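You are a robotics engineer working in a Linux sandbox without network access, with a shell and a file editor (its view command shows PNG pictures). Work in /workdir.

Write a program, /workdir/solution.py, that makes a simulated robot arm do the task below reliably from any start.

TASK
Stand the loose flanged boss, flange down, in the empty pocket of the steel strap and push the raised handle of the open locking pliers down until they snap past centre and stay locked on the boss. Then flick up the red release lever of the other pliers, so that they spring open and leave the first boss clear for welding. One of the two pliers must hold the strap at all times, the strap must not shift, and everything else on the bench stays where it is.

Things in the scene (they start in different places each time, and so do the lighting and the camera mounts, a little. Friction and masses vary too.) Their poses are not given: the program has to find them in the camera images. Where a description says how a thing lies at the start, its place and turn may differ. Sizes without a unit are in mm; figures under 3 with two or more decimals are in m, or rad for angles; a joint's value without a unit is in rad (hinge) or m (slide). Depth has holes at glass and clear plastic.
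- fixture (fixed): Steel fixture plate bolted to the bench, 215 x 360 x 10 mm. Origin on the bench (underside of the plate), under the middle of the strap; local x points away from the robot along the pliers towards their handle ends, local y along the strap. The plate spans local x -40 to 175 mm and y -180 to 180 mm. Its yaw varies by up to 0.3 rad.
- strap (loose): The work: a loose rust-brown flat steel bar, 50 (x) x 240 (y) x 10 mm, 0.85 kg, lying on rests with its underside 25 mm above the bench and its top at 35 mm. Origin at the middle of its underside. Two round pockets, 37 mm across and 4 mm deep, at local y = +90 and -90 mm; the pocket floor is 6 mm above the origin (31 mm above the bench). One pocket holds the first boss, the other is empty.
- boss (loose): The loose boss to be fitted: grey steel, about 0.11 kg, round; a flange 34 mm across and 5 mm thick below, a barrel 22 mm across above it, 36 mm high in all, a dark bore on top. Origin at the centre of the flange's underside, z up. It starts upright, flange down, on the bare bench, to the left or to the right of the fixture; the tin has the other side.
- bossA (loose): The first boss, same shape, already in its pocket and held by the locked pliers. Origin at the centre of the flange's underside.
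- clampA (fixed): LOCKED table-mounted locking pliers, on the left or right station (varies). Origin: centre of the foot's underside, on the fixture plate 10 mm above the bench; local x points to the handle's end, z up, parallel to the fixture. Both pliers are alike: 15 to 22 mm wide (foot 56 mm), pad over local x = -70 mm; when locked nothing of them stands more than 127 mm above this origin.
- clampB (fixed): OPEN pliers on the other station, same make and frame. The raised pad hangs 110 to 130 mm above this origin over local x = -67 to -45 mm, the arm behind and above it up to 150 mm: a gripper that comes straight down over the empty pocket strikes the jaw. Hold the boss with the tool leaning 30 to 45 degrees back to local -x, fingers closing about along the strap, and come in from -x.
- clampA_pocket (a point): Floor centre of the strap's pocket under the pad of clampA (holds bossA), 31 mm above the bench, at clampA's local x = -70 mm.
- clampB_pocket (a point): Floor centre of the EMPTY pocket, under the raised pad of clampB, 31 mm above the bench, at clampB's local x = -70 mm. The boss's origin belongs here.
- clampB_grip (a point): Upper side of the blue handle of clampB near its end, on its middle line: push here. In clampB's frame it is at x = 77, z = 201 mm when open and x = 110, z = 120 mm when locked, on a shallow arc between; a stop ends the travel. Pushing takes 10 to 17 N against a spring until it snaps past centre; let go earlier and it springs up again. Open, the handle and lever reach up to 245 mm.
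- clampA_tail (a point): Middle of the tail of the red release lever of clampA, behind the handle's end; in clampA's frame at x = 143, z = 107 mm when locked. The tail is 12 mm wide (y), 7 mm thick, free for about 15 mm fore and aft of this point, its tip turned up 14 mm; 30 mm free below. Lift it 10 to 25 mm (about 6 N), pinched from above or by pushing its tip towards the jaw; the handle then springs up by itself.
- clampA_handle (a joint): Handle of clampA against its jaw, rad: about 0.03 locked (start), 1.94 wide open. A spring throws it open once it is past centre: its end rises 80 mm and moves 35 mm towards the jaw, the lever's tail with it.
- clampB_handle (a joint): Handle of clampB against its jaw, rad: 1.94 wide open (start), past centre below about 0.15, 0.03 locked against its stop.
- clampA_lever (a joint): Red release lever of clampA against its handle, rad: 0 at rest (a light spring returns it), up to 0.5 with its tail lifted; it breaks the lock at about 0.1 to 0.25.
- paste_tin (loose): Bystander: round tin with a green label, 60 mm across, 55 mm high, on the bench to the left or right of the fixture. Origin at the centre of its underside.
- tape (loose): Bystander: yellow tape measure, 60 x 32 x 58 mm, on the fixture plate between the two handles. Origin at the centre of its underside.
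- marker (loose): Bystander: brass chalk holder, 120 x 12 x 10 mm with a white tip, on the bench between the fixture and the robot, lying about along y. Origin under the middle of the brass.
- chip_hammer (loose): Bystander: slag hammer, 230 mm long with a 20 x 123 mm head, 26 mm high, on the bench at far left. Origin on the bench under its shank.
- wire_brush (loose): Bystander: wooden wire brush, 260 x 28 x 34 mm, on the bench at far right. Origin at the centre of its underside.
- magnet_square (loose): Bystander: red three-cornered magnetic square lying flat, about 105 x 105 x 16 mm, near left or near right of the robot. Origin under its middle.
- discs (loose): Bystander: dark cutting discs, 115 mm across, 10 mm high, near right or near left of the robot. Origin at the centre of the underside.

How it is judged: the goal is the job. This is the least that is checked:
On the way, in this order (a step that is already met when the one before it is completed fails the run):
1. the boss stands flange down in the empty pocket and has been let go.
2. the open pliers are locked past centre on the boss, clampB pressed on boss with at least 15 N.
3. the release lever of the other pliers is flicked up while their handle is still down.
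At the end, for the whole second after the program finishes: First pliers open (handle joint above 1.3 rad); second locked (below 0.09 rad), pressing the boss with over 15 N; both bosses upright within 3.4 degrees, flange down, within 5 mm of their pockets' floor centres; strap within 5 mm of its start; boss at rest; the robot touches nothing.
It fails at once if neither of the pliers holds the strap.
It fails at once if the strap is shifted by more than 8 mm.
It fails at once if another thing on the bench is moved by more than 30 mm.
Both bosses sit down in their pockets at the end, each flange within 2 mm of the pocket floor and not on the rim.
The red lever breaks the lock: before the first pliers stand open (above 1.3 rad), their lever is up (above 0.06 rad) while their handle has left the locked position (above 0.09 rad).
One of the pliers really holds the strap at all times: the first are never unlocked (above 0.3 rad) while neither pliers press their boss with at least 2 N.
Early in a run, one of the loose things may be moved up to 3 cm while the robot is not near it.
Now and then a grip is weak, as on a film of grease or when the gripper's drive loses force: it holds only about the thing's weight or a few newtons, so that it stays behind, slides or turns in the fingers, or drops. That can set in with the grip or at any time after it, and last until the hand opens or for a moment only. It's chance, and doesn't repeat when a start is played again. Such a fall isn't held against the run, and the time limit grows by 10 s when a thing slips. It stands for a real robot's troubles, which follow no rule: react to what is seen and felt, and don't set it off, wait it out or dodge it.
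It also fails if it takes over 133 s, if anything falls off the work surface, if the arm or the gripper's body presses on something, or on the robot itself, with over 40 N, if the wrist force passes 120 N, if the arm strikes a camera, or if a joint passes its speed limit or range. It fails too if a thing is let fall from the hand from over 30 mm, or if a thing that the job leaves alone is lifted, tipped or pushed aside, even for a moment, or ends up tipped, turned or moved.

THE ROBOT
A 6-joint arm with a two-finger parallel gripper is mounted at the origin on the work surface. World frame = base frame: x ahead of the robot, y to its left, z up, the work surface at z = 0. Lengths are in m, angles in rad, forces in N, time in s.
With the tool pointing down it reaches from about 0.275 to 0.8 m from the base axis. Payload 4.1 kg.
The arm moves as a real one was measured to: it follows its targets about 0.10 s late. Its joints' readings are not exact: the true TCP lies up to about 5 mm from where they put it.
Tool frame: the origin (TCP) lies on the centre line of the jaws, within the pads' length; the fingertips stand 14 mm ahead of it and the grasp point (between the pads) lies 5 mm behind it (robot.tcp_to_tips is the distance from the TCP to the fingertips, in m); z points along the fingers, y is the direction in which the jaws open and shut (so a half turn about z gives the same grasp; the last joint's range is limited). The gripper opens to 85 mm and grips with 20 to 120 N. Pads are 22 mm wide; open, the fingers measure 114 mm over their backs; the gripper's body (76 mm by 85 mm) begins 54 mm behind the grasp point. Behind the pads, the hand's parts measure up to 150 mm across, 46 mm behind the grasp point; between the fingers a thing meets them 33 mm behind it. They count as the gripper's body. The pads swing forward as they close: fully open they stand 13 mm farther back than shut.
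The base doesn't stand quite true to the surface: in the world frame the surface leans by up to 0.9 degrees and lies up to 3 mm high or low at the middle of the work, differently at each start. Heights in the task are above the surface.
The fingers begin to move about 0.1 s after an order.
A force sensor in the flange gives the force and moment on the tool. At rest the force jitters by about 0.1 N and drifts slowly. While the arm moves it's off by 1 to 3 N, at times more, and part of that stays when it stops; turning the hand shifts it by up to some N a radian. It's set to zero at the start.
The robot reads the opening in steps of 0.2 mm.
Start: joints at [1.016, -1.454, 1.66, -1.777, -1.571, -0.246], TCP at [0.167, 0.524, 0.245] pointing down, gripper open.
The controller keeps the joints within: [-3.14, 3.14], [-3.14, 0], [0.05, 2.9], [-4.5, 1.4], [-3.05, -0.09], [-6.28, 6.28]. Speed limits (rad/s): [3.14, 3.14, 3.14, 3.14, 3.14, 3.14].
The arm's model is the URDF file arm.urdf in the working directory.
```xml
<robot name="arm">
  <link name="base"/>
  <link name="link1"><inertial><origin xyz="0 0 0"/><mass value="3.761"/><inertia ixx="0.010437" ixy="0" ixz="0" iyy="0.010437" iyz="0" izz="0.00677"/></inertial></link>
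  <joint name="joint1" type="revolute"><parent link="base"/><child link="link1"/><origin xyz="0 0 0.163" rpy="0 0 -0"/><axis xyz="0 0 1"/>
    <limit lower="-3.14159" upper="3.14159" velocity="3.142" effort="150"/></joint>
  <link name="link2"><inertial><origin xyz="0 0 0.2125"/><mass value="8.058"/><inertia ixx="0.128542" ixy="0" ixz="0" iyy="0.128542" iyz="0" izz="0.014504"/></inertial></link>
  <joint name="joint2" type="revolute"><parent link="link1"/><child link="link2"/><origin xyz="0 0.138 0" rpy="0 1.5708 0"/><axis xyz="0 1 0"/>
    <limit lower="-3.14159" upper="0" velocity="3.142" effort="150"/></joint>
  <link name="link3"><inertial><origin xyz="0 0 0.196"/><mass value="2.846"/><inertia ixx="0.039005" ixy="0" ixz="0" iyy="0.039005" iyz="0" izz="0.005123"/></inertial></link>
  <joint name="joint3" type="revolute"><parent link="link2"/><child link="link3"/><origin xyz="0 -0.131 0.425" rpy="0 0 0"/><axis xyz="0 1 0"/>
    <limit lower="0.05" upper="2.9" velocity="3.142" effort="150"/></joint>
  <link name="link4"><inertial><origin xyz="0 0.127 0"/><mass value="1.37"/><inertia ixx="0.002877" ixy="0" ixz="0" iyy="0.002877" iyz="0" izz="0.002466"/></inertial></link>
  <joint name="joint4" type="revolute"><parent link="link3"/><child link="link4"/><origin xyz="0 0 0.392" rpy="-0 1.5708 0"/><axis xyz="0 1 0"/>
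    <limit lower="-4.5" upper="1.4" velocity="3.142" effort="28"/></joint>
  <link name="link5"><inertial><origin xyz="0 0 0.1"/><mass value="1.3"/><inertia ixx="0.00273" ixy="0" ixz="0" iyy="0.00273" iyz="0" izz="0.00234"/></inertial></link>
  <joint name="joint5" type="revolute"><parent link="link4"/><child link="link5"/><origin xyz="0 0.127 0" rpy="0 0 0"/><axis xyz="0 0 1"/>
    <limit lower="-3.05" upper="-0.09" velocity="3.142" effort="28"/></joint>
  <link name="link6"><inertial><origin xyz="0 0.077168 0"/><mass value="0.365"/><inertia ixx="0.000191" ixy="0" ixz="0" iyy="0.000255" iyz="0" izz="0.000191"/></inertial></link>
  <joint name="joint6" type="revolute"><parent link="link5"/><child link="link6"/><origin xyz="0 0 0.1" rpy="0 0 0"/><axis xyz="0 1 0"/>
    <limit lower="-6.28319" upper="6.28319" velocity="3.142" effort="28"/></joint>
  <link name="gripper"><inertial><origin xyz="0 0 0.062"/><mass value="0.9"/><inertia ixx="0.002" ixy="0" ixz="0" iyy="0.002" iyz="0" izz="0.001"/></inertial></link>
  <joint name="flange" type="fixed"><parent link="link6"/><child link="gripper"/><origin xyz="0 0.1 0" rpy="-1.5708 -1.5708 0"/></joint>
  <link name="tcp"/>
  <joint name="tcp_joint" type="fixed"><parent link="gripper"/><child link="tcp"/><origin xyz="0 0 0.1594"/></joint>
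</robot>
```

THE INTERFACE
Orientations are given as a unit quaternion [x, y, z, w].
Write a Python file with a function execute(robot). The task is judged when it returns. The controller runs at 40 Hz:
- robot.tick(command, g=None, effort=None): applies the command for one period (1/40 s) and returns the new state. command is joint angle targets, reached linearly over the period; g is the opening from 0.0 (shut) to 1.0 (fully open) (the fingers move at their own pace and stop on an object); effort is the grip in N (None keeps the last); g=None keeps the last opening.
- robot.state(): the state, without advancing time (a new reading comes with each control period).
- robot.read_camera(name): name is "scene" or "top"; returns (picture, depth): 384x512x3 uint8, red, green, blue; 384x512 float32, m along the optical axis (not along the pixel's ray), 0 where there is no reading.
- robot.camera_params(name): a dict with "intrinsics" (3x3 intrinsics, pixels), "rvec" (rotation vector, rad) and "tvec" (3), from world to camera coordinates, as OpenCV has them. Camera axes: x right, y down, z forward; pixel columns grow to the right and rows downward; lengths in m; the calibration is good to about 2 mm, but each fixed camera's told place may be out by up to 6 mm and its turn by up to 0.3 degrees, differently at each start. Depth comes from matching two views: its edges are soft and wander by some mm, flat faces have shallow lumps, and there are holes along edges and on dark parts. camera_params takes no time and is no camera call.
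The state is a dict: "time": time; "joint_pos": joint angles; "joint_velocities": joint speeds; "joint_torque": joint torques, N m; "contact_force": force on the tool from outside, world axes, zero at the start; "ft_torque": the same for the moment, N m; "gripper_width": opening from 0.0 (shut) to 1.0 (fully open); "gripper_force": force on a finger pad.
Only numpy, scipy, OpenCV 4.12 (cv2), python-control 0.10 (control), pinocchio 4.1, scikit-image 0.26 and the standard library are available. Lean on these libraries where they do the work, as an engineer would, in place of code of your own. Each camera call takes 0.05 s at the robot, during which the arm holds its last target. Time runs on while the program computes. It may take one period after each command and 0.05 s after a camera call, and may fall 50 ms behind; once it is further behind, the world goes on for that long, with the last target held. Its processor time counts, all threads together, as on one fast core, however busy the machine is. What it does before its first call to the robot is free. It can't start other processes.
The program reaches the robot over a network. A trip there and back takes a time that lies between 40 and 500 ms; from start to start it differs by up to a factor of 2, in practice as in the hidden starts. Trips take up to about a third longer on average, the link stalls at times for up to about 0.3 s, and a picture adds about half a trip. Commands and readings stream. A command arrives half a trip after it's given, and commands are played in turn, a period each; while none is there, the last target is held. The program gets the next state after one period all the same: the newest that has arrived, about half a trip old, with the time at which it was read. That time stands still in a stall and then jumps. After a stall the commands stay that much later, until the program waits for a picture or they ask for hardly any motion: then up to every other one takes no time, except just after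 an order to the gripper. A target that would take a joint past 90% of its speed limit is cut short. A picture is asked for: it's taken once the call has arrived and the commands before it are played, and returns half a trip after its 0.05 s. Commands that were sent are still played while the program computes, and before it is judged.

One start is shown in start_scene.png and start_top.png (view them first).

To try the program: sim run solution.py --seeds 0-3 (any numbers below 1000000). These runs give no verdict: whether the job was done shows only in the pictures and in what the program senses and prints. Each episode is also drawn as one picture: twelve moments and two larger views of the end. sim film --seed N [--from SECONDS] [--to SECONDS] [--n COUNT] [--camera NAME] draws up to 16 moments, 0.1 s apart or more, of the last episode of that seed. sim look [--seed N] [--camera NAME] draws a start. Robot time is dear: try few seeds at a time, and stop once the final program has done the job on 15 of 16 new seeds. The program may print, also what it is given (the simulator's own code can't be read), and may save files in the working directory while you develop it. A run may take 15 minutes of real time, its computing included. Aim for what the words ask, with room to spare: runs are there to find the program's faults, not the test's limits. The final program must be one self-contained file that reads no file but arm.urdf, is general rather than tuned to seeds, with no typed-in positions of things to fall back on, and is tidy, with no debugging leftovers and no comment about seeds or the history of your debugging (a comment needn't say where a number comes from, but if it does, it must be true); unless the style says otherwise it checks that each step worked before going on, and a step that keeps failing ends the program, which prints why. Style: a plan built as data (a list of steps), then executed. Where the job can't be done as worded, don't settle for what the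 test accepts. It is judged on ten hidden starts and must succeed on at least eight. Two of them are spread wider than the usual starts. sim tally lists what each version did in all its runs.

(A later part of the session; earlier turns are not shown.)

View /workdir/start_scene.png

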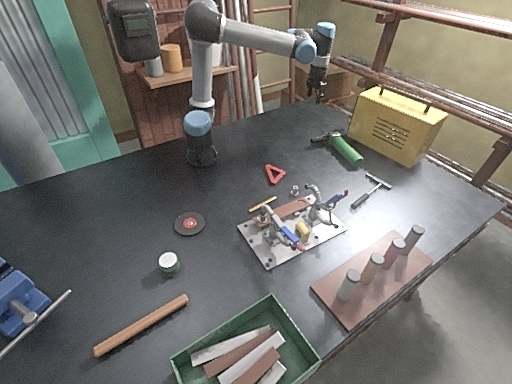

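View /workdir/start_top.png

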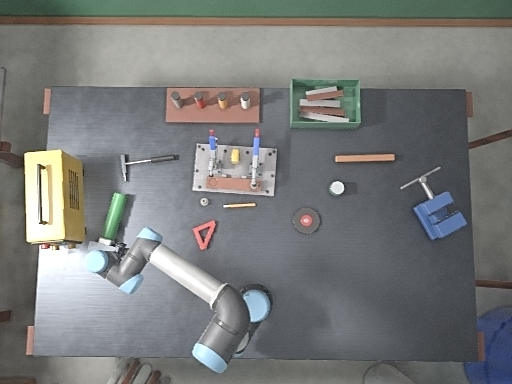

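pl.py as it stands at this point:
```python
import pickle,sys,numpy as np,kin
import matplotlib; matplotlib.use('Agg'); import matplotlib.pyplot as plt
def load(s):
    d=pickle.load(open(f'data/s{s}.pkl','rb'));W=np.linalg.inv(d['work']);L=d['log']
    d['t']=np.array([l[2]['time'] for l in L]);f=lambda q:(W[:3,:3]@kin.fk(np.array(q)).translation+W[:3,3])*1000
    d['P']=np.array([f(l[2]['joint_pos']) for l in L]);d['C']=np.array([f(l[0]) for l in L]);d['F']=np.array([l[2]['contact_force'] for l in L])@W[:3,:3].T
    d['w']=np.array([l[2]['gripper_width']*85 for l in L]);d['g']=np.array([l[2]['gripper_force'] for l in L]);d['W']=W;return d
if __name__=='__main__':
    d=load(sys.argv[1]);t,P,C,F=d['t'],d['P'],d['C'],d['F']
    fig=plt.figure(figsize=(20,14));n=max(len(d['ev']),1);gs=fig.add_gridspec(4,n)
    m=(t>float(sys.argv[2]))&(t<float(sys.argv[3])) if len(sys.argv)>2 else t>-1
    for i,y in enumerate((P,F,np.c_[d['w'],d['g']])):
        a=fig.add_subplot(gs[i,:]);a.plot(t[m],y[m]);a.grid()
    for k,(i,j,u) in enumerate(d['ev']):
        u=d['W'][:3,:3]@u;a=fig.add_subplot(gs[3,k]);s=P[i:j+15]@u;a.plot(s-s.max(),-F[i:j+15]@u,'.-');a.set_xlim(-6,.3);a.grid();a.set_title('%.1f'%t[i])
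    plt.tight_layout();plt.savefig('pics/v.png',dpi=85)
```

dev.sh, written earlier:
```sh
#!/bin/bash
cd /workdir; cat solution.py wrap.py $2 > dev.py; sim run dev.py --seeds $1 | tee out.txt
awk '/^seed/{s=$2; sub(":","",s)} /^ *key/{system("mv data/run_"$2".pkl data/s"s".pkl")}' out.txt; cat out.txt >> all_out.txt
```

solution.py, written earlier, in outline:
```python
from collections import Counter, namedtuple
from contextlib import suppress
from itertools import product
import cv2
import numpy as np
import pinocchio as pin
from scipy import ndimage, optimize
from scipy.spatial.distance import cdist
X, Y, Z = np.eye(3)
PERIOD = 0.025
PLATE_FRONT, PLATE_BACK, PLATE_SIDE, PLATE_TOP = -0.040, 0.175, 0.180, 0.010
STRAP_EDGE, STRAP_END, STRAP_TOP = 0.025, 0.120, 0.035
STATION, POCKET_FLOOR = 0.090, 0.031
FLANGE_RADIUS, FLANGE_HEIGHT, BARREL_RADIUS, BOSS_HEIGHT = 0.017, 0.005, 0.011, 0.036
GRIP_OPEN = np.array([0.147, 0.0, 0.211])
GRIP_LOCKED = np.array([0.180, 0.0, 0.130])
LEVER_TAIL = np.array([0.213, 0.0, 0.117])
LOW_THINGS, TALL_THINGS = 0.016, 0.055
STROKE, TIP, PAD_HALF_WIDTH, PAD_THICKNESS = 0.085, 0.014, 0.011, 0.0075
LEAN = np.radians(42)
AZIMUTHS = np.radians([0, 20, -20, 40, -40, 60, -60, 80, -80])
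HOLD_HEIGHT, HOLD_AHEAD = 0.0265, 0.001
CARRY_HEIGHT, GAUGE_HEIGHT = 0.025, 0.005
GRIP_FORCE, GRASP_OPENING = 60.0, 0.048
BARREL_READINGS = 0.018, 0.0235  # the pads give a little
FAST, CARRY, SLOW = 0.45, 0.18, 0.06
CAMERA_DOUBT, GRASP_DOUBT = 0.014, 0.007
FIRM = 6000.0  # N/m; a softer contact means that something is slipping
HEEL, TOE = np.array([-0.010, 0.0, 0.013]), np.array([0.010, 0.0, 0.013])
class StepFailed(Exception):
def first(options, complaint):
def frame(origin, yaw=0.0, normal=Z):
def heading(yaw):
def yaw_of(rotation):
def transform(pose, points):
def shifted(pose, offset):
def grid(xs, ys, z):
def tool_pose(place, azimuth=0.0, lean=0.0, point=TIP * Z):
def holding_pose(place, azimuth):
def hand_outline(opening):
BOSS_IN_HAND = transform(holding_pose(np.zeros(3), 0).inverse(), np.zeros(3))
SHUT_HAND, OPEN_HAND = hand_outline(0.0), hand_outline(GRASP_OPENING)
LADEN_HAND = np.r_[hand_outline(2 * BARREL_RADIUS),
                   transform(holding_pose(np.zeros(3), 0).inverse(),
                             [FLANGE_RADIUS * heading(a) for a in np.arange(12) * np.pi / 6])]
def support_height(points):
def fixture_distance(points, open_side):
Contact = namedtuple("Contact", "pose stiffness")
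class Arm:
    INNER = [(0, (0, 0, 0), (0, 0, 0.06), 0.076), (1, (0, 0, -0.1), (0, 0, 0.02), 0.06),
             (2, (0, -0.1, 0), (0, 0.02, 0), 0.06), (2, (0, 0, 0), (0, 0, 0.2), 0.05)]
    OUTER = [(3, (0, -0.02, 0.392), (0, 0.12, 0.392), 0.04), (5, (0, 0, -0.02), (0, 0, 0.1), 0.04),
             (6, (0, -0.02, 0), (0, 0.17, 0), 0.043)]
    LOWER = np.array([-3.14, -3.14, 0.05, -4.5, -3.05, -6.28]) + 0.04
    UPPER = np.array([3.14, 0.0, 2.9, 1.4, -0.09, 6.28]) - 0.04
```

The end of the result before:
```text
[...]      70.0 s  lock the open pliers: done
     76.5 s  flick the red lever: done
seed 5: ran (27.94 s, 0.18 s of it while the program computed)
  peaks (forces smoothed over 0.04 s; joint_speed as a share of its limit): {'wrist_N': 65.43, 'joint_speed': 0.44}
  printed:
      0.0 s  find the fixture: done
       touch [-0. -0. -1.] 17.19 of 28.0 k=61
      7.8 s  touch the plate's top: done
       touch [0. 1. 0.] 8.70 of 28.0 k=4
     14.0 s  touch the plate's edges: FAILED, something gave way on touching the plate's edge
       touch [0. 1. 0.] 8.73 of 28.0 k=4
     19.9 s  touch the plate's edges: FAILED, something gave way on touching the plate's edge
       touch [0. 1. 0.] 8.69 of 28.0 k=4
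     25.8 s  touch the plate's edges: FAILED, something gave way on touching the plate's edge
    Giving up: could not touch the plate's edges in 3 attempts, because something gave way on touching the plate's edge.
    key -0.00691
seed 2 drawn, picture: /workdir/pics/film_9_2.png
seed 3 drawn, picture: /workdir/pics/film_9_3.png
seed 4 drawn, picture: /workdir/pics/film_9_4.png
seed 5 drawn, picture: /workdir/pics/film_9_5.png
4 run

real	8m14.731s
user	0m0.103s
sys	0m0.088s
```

```bash
cd /workdir; cat > zoom.py <<'E'
import sys,subprocess,cv2,numpy as np
s,a,b,cam=sys.argv[1:5]; x0,y0,w,h=map(int,sys.argv[5:9]) if len(sys.argv)>5 else (200,150,240,180)
f=subprocess.run(f'sim film --seed {s} --from {a} --to {b} --n 4 --camera {cam}',shell=True,capture_output=True,text=True).stdout.split()[-1]
im=cv2.imread(f);k=800/w
T=[cv2.resize(im[r*450+y0:r*450+y0+h,c*600+x0:c*600+x0+w],None,fx=k,fy=k,interpolation=cv2.INTER_CUBIC) for r in(0,1) for c in(0,1)]
cv2.imwrite(f'pics/z{s}.png',np.vstack([np.hstack(T[:2]),np.hstack(T[2:])]))
E
python zoom.py 4 75.9 77.9 scene 200 100 280 210; python zoom.py 5 11 14 scene; python - <<'E'
from pl import *
np.set_printoptions(precision=1,suppress=True)
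for s,a,b,k in((3,79,84,5),(5,12,13.9,2)):
  d=load(s)
  for i in np.flatnonzero((d['t']>a)&(d['t']<b))[::k]: print('%.2f'%d['t'][i],d['P'][i],d['C'][i],d['F'][i],'%.1f'%d['g'][i])
E
```

View /workdir/pics/z4.png

View /workdir/pics/z5.png

```text
79.01 [215.  -67.5 104.3] [215.  -78.2 104.3] [-1.7 -2.6  1.6] 0.0
79.13 [215.  -70.  104.3] [215.  -78.6 104.5] [-1.6 -2.1  1.4] 0.0
79.26 [215.  -72.5 104.3] [214.6 -78.6 109.2] [-1.4 -2.   1.2] 0.0
79.38 [215.  -75.  104.3] [214.  -78.6 115.5] [-1.8 -2.1  1.1] 0.0
79.51 [215.  -77.4 104.3] [213.5 -78.6 121.7] [-1.7 -2.2  1.2] 0.0
79.63 [215.  -78.6 104.4] [213.  -78.6 127.9] [-1.9 -1.9  1. ] 0.0
79.76 [214.6 -78.6 107. ] [212.4 -78.6 134.2] [ 0.1 -2.8 -3.2] 1.5
79.88 [214.  -78.6 112.4] [211.7 -78.6 140.3] [-0.7 -3.2 -5. ] 2.2
80.01 [213.4 -78.5 118.6] [210.1 -78.6 146.4] [-3.3 -2.  -4.3] 2.0
80.13 [212.8 -78.4 124.8] [208.4 -78.6 152.4] [-3.5 -0.7 -4. ] 2.0
80.26 [212.3 -78.4 131.1] [206.8 -78.6 158.4] [-3.8 -0.3 -3.9] 1.9
80.38 [211.7 -78.4 137.4] [205.1 -78.6 164.5] [-3.3 -0.4 -3.4] 1.7
80.51 [210.4 -78.4 143.5] [203.5 -78.6 170.3] [-1.9 -0.6 -2.7] 1.5
80.63 [208.8 -78.4 149.6] [203.  -78.6 172.3] [-1.8 -1.2 -2.4] 1.4
80.76 [207.2 -78.4 155.6] [204.2 -74.8 172.3] [-1.8 -1.2 -2.6] 1.2
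80.88 [205.8 -78.6 162.2] [209.6 -57.1 172.3] [-2.2 -1.7  0.3] 0.0
81.01 [204.1 -78.6 168.3] [214.3 -41.1 172.3] [-2.1 -2.5  1.2] 0.0
81.13 [203.2 -78.6 172. ] [215.  -38.6 172.3] [-2.2 -2.5  0.9] 0.0
81.26 [203.6 -76.8 172.3] [215.1 -38.6 174.5] [-2.  -4.1  1.6] 0.0
81.38 [207.6 -64.1 172.3] [215.5 -38.5 192.4] [-2.9 -3.3  1. ] 0.0
81.51 [212.9 -46.2 172.3] [213.2 -41.1 227.9] [-1.6 -1.7  1.3] 0.0
81.63 [214.8 -39.1 172.2] [201.8 -52.3 254.3] [-1.5 -2.1  1. ] 0.0
81.76 [215.  -38.6 173.2] [180.9 -73.  260.4] [-1.6 -2.2  0. ] 0.0
81.88 [215.2 -38.6 184.2] [154.9 -98.1 260.5] [-2.3 -1.9 -2.9] 0.0
82.01 [214.4 -39.8 214.3] [ 127.5 -124.5  260.5] [-0.5 -0.4  0.3] 0.0
82.13 [206.7 -47.6 245.9] [  99.4 -151.6  260.4] [-0.3 -0.7  4.6] 0.0
82.26 [189.3 -65.1 258.9] [  71.  -179.   260.4] [-0.5 -2.4  2.6] 0.0
82.38 [165.4 -87.3 261.8] [  48.2 -201.   260.3] [ 4.  51.8 27.5] 23.1
82.51 [ 137.7 -113.8  261.5] [  52.9 -196.5  260.2] [-0.7 -1.9  1.2] 0.0
82.63 [ 109.7 -141.9  260.6] [  67.6 -182.4  259.9] [-1.1 -4.1  0.1] 0.0
82.76 [  81.4 -169.4  260.5] [  83.8 -166.8  259.5] [-1.6 -3.3  1.2] 0.0
82.88 [  54.7 -195.1  260.6] [ 100.  -151.1  259.1] [-4.1 -7.3  2.2] 0.0
83.01 [  50.9 -198.7  260.8] [ 116.2 -135.5  258.8] [-2.1 -3.7  0.7] 0.0
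83.13 [  62.1 -188.   260.4] [ 132.3 -119.8  258.4] [ 0.  -2.4  0.8] 0.0
83.26 [  77.9 -172.7  259.8] [ 148.5 -104.2  258. ] [-0.9 -3.5  0.7] 0.0
83.38 [  94.1 -157.   259.3] [164.8 -88.5 257.6] [-1.  -2.3  0.9] 0.0
83.51 [ 110.3 -141.3  258.9] [181.  -72.8 257.2] [-0.9 -3.4  1. ] 0.0
83.63 [ 126.5 -125.6  258.6] [194.8 -59.3 256.9] [-1.6 -3.2  0.6] 0.0
83.76 [ 142.7 -109.9  258.2] [198.3 -55.8 256.8] [-1.6 -3.   1.7] 0.0
83.88 [158.9 -94.3 257.8] [198.4 -55.8 256.8] [-9.5 -8.5 -0.5] 3.8
12.03 [  -4.5 -201.1   19. ] [  -4.5 -198.1   19. ] [ 2.6 -1.6  0.5] 0.0
12.07 [  -4.6 -200.7   19. ] [  -4.5 -197.8   19. ] [ 2.7 -1.4  0.1] 0.0
12.12 [  -4.5 -200.3   19. ] [  -4.5 -197.5   19. ] [ 2.8 -1.9  0.4] 0.0
12.18 [  -4.5 -199.9   19. ] [  -4.5 -197.1   19. ] [ 2.6 -2.1  0.3] 0.0
12.22 [  -4.5 -199.5   19. ] [  -4.5 -196.7   19. ] [ 3.  -1.9  0.4] 0.0
12.28 [  -4.5 -199.1   19. ] [  -4.5 -196.3   19. ] [ 2.6 -2.   0.4] 0.0
12.32 [  -4.5 -198.7   19. ] [  -4.5 -195.9   19. ] [ 2.2 -1.7  0.2] 0.0
12.38 [  -4.5 -198.4   19. ] [  -4.5 -195.6   19. ] [ 2.3 -1.9  0.1] 0.0
12.43 [  -4.5 -198.1   19. ] [  -4.5 -195.2   19. ] [ 2.6 -1.9  0.1] 0.0
12.47 [  -4.5 -197.8   19. ] [  -4.5 -194.9   19. ] [ 2.5 -1.8  0.2] 0.0
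12.53 [  -4.5 -197.5   19. ] [  -4.5 -194.6   19. ] [ 2.4 -2.3 -0.2] 0.0
12.57 [  -4.5 -197.1   19. ] [  -4.5 -194.2   19. ] [ 1.9 -1.7  0.1] 0.0
12.62 [  -4.5 -196.7   19. ] [  -4.5 -193.9   19. ] [ 2.2 -2.2  0.4] 0.0
12.68 [  -4.5 -196.4   19. ] [  -4.5 -193.5   19. ] [ 2.4 -2.1  0.2] 0.0
12.72 [  -4.5 -196.    19. ] [  -4.5 -193.2   19. ] [ 2.5 -2.2  0.5] 0.0
12.78 [  -4.5 -195.6   19. ] [  -4.5 -192.8   19. ] [ 2.3 -2.1  0.6] 0.0
12.82 [  -4.5 -195.2   19. ] [  -4.5 -192.4   19. ] [ 2.4 -1.9 -0. ] 0.0
12.88 [  -4.5 -194.9   19. ] [  -4.5 -192.    19. ] [ 2.4 -1.6  0. ] 0.0
12.93 [  -4.5 -194.6   19. ] [  -4.5 -191.7   19. ] [ 2.6 -2.   0.5] 0.0
12.97 [  -4.5 -194.2   19. ] [  -4.5 -191.3   19. ] [ 2.5 -2.1  0. ] 0.0
13.03 [  -4.5 -193.9   19. ] [  -4.5 -191.    19. ] [ 2.3 -1.6  0. ] 0.0
13.07 [  -4.5 -193.5   19. ] [  -4.5 -190.7   19. ] [ 2.6 -1.9  0.4] 0.0
13.12 [  -4.5 -193.2   19. ] [  -4.5 -190.3   19. ] [ 2.3 -1.7 -0.5] 0.0
13.18 [  -4.5 -192.8   19. ] [  -4.5 -190.    19. ] [ 2.2 -2.8 -0.6] 0.2
13.22 [  -4.6 -192.6   19. ] [  -4.5 -189.6   19. ] [ 2.7 -5.2 -1.3] 1.3
13.28 [  -4.6 -192.5   19.1] [  -4.5 -190.3   19. ] [ 3.1 -7.8 -2.4] 2.1
13.32 [  -4.6 -192.3   19.1] [  -4.5 -191.9   19. ] [  3.5 -10.   -3.7] 2.9
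13.38 [  -4.6 -192.2   19.2] [  -4.5 -193.4   19. ] [  3.8 -11.7  -4.5] 3.8
13.43 [  -4.5 -191.9   19.4] [  -4.5 -193.4   19. ] [ 1.8 -5.9  3.4] 1.7
13.47 [  -4.4 -191.4   19.4] [  -4.5 -193.4   19. ] [ 2.4 -5.6  3.8] 1.7
13.53 [  -4.4 -190.9   19.4] [  -4.5 -193.4   19. ] [ 2.1 -5.4  3.2] 1.7
13.57 [  -4.4 -190.6   19.4] [  -4.5 -193.4   19. ] [ 2.1 -5.4  3. ] 1.6
13.62 [  -4.4 -190.4   19.4] [  -4.5 -193.4   19. ] [ 2.  -4.9  3.6] 1.7
13.68 [  -4.4 -190.8   19.4] [  -4.5 -193.4   19. ] [0.3 2.7 8.1] 4.1
13.72 [  -4.4 -191.4   19.3] [  -4.5 -193.4   19. ] [-2.1 13.7 15.3] 7.7
13.78 [  -4.4 -191.6   19.2] [  -4.5 -193.4   19. ] [-3.8 18.6 19.6] 9.6
13.82 [  -4.3 -191.7   19.2] [  -4.5 -193.4   19. ] [-4.2 19.9 19.7] 9.9
13.88 [  -4.2 -191.9   19.3] [  -4.5 -193.4   19. ] [-0.2  9.6 11.9] 5.9
```

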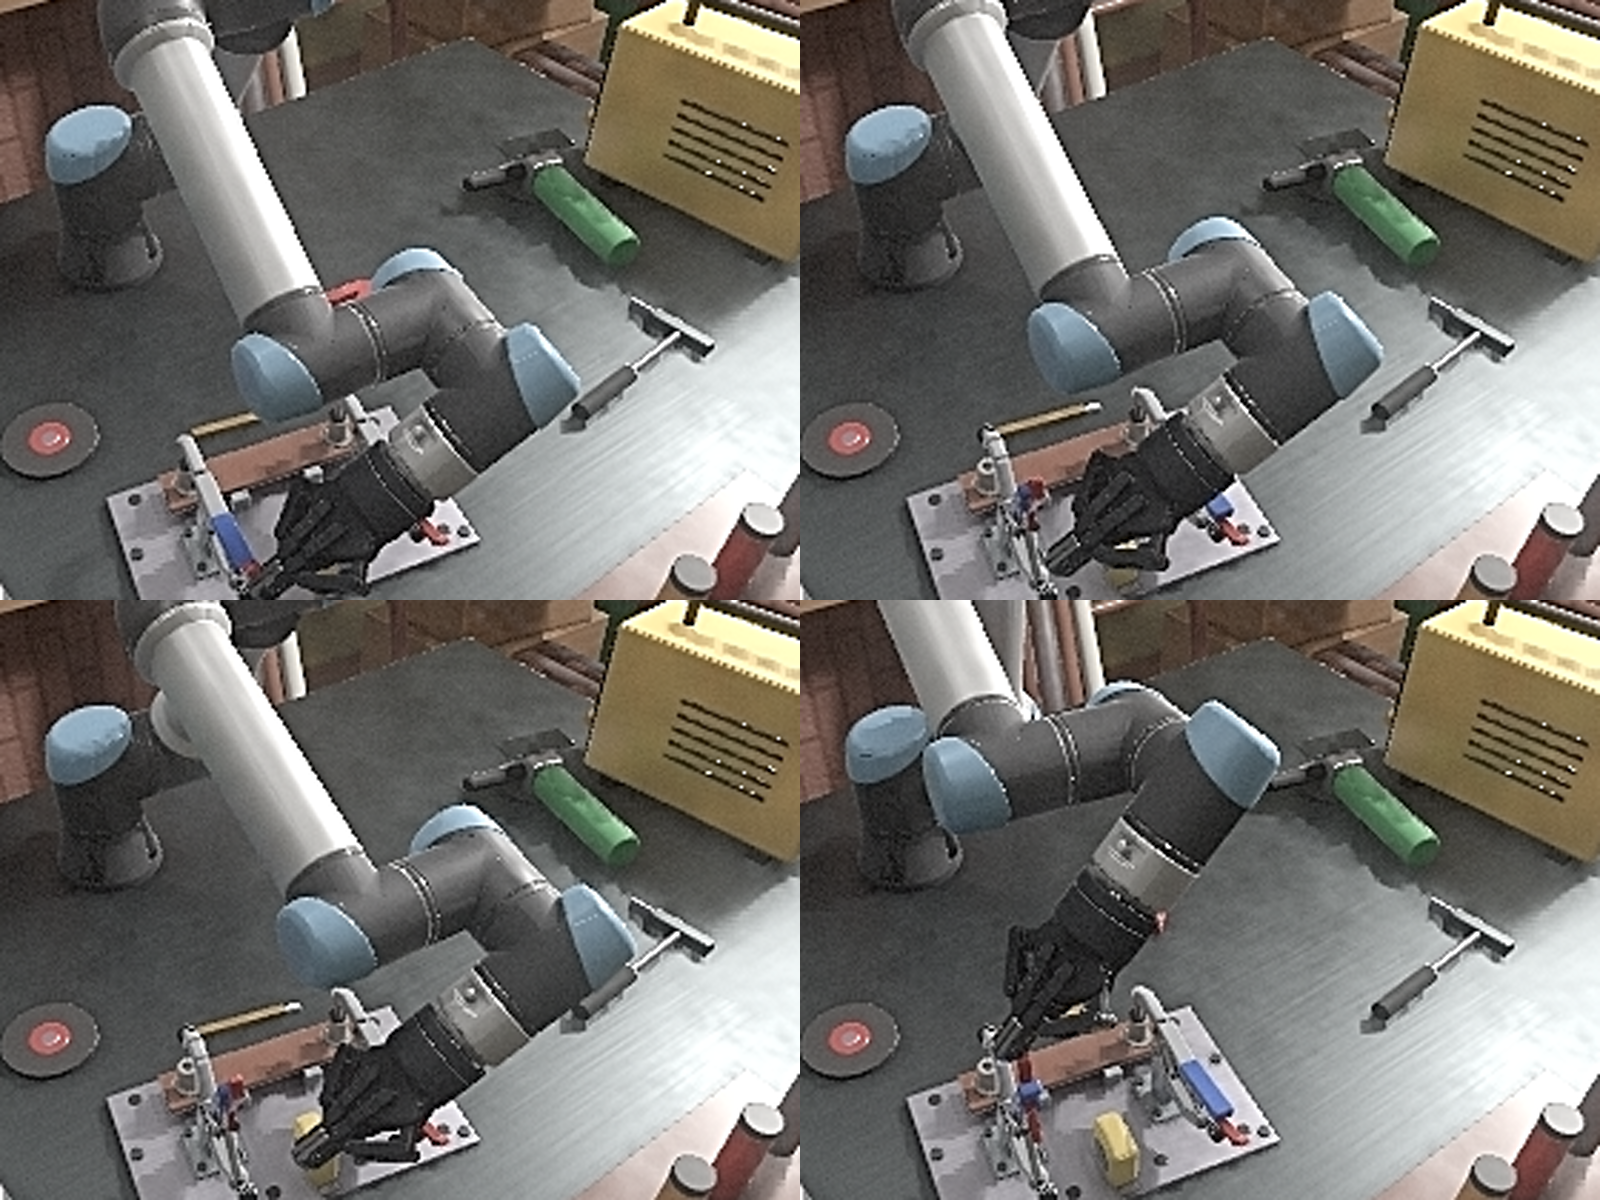

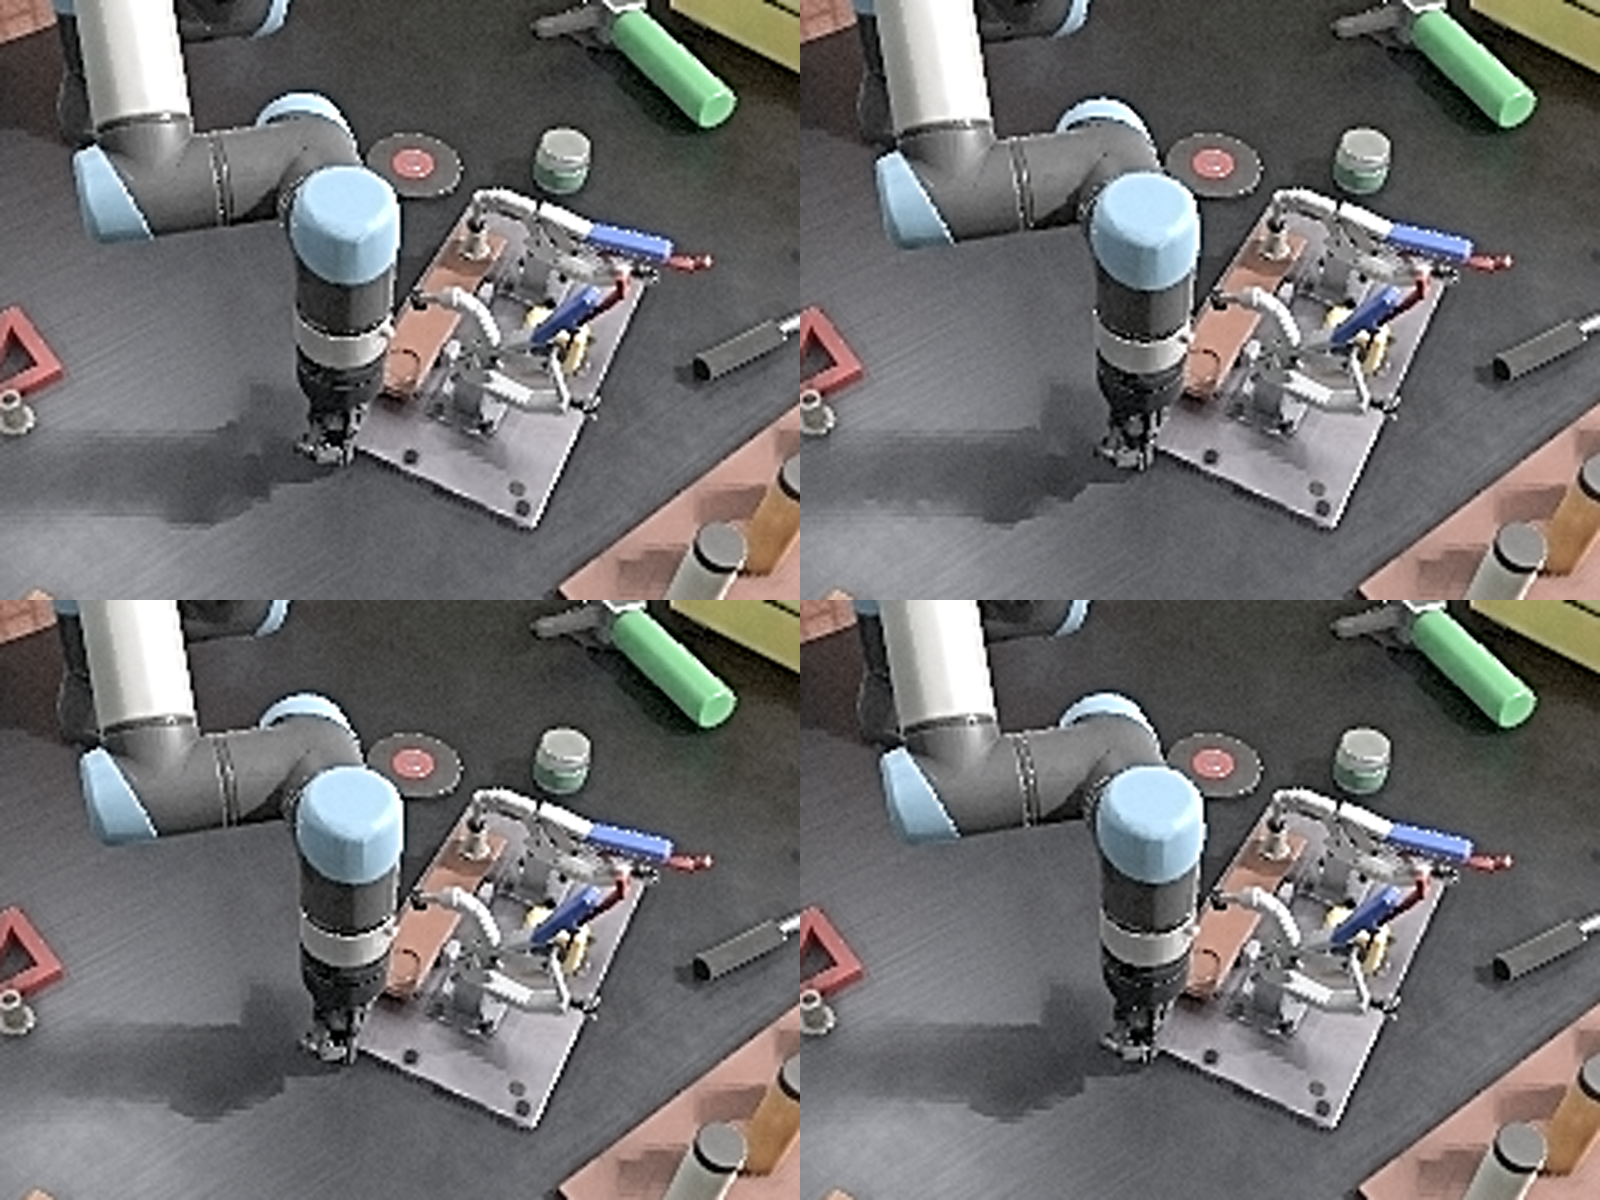

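```bash
cd /workdir; python - <<'E'
from pl import *
import solution as S, off, pinocchio as pin
np.set_printoptions(precision=3,suppress=True)
for s in (2,3,5):
  d=load(s);i,j,u=d['ev'][0];k=i+d['F'][i:j+10,2].argmax();L=d['log']
  T=np.array([l[2]['ft_torque'] for l in L])@d['W'][:3,:3].T
  R=d['W'][:3,:3]@kin.fk(L[k][2]['joint_pos']).rotation
  print(s,d['P'][k],'F',d['F'][k]-d['F'][k-30],'T',T[k]-T[k-30],'g',d['g'][k],'az',np.degrees(S.yaw_of(R)))
  dd={'p':d['p'],**{n:[p[2] for p in d['pics'] if p[0]==n] for n in('top','scene')}}
  J=S.Job(off.Fake(dd));J.find_fixture()
  for c in(J.top,J.scene): e=d['W']@c.work_in_world().homogeneous; print('   ',c.name,e[:3,3]*1000,np.degrees(pin.log3(e[:3,:3])))
E
python zoom.py 5 6 8.4 scene 230 190 120 90
```

View /workdir/pics/z5.png

```text
2 [  8.527 158.029  25.547] F [-33.141   6.243  41.854] T [-1.178  0.057 -0.938] g 21.033709589391947 az -20.027703922872952
    top [5.54  2.115 6.945] [-0.095 -0.008  0.002]
    scene [-4.521  7.959 -3.994] [ 0.063  0.005 -0.001]
3 [  6.356 152.677  25.566] F [-34.218  -4.728  39.751] T [-3.397  0.54  -2.823] g 19.90626842714846 az -20.10683430930516
    top [-0.785 -4.65   1.084] [0.066 0.021 0.002]
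    scene [-3.987  3.266 -6.476] [-0.044 -0.014 -0.001]
5 [   9.19  -152.752   25.494] F [-43.478  13.517  52.763] T [6.074 0.208 4.952] g 26.34693995118141 az 20.089038986049765
    top [0.612 1.227 5.873] [ 0.032 -0.152  0.002]
    scene [-0.412 -0.819  1.407] [-0.021  0.101 -0.001]
```

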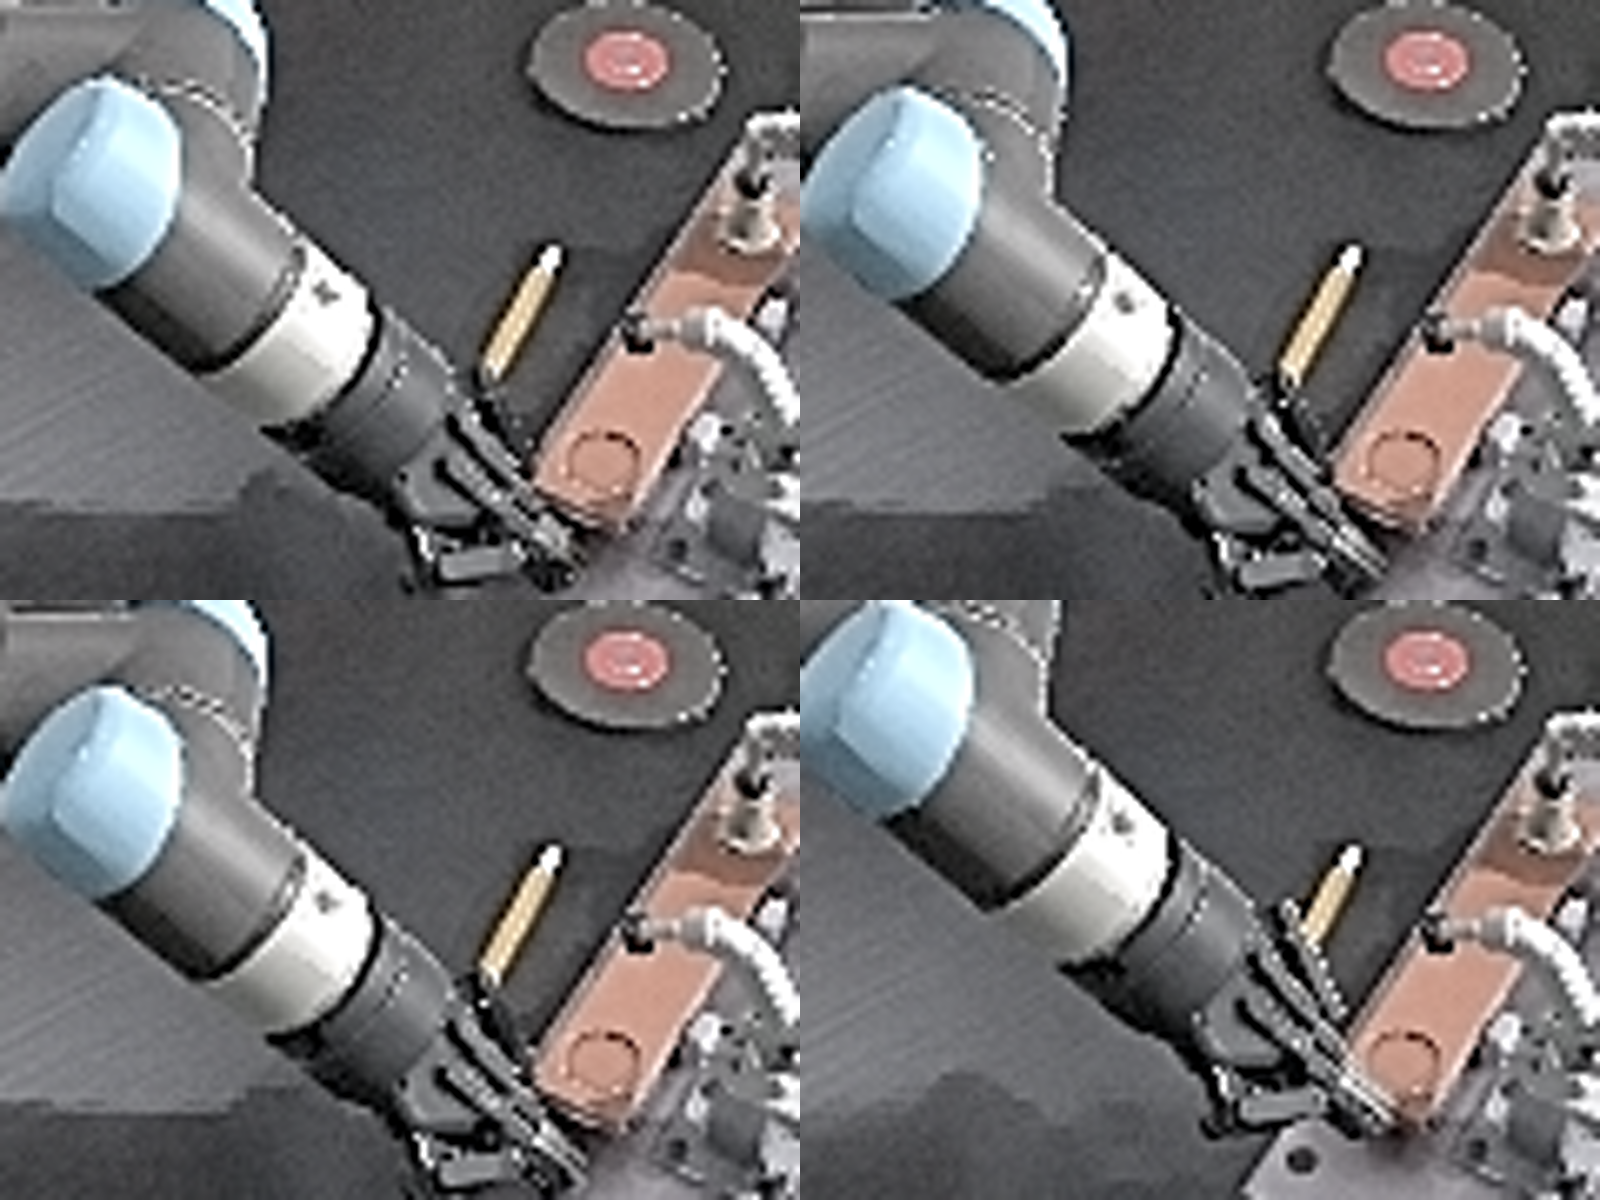

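```bash
cd /workdir; cat > exp.py <<'E'
def _x(self):
    arm=self.arm
    for p,az,lean,pt in (([-.0045,-.2015,.006],0,0,TIP*Z),([0,-.172,.016],np.pi/2,0,TIP*Z),([.01,-.172,.016],.35,LEAN,HEEL),([.01,-.21,.006],.35,LEAN,HEEL)):
        self.travel(tool_pose(np.array(p)+.02*Z,az,lean,pt)); self.lower(tool_pose(p,az,lean,pt))
        c=arm.touch(-Z,.014,.003); print(p,lean,c and transform(c.pose,pt)*1000); arm.shift(.04*Z)
PLAN[2:]=[Step('x',_x,_x)]; ATTEMPTS=1
E
cp data/s5.pkl data/s5a.pkl; ./dev.sh 5 exp.py
```

```text
seed 5: ran (36.58 s, 0.17 s of it while the program computed)
  peaks (forces smoothed over 0.04 s; joint_speed as a share of its limit): {'wrist_N': 65.74, 'joint_speed': 0.44}
  printed:
      0.0 s  find the fixture: done
       touch [-0. -0. -1.] 17.23 of 28.0 k=64
      7.8 s  touch the plate's top: done
       touch [-0. -0. -1.] 3.83 of 14.0 k=102
    [-0.0045, -0.2015, 0.006] 0 [  -4.4817 -201.5348    2.1652]
       touch [-0. -0. -1.] 3.84 of 14.0 k=93
    [0, -0.172, 0.016] 0 [   0.0203 -172.0186   12.165 ]
       touch [-0. -0. -1.] 5.92 of 14.0 k=52
    [0.01, -0.172, 0.016] 0.7330382858376184 [  10.0598 -172.0401   10.0843]
       touch [-0. -0. -1.] 5.82 of 14.0 k=50
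    [0.01, -0.21, 0.006] 0.7330382858376184 [  10.0567 -210.0354    0.1765]
     35.0 s  x: done
    The job is done.
    key -0.00691
seed 5 drawn, picture: /workdir/pics/film_10_5.png
1 run
```

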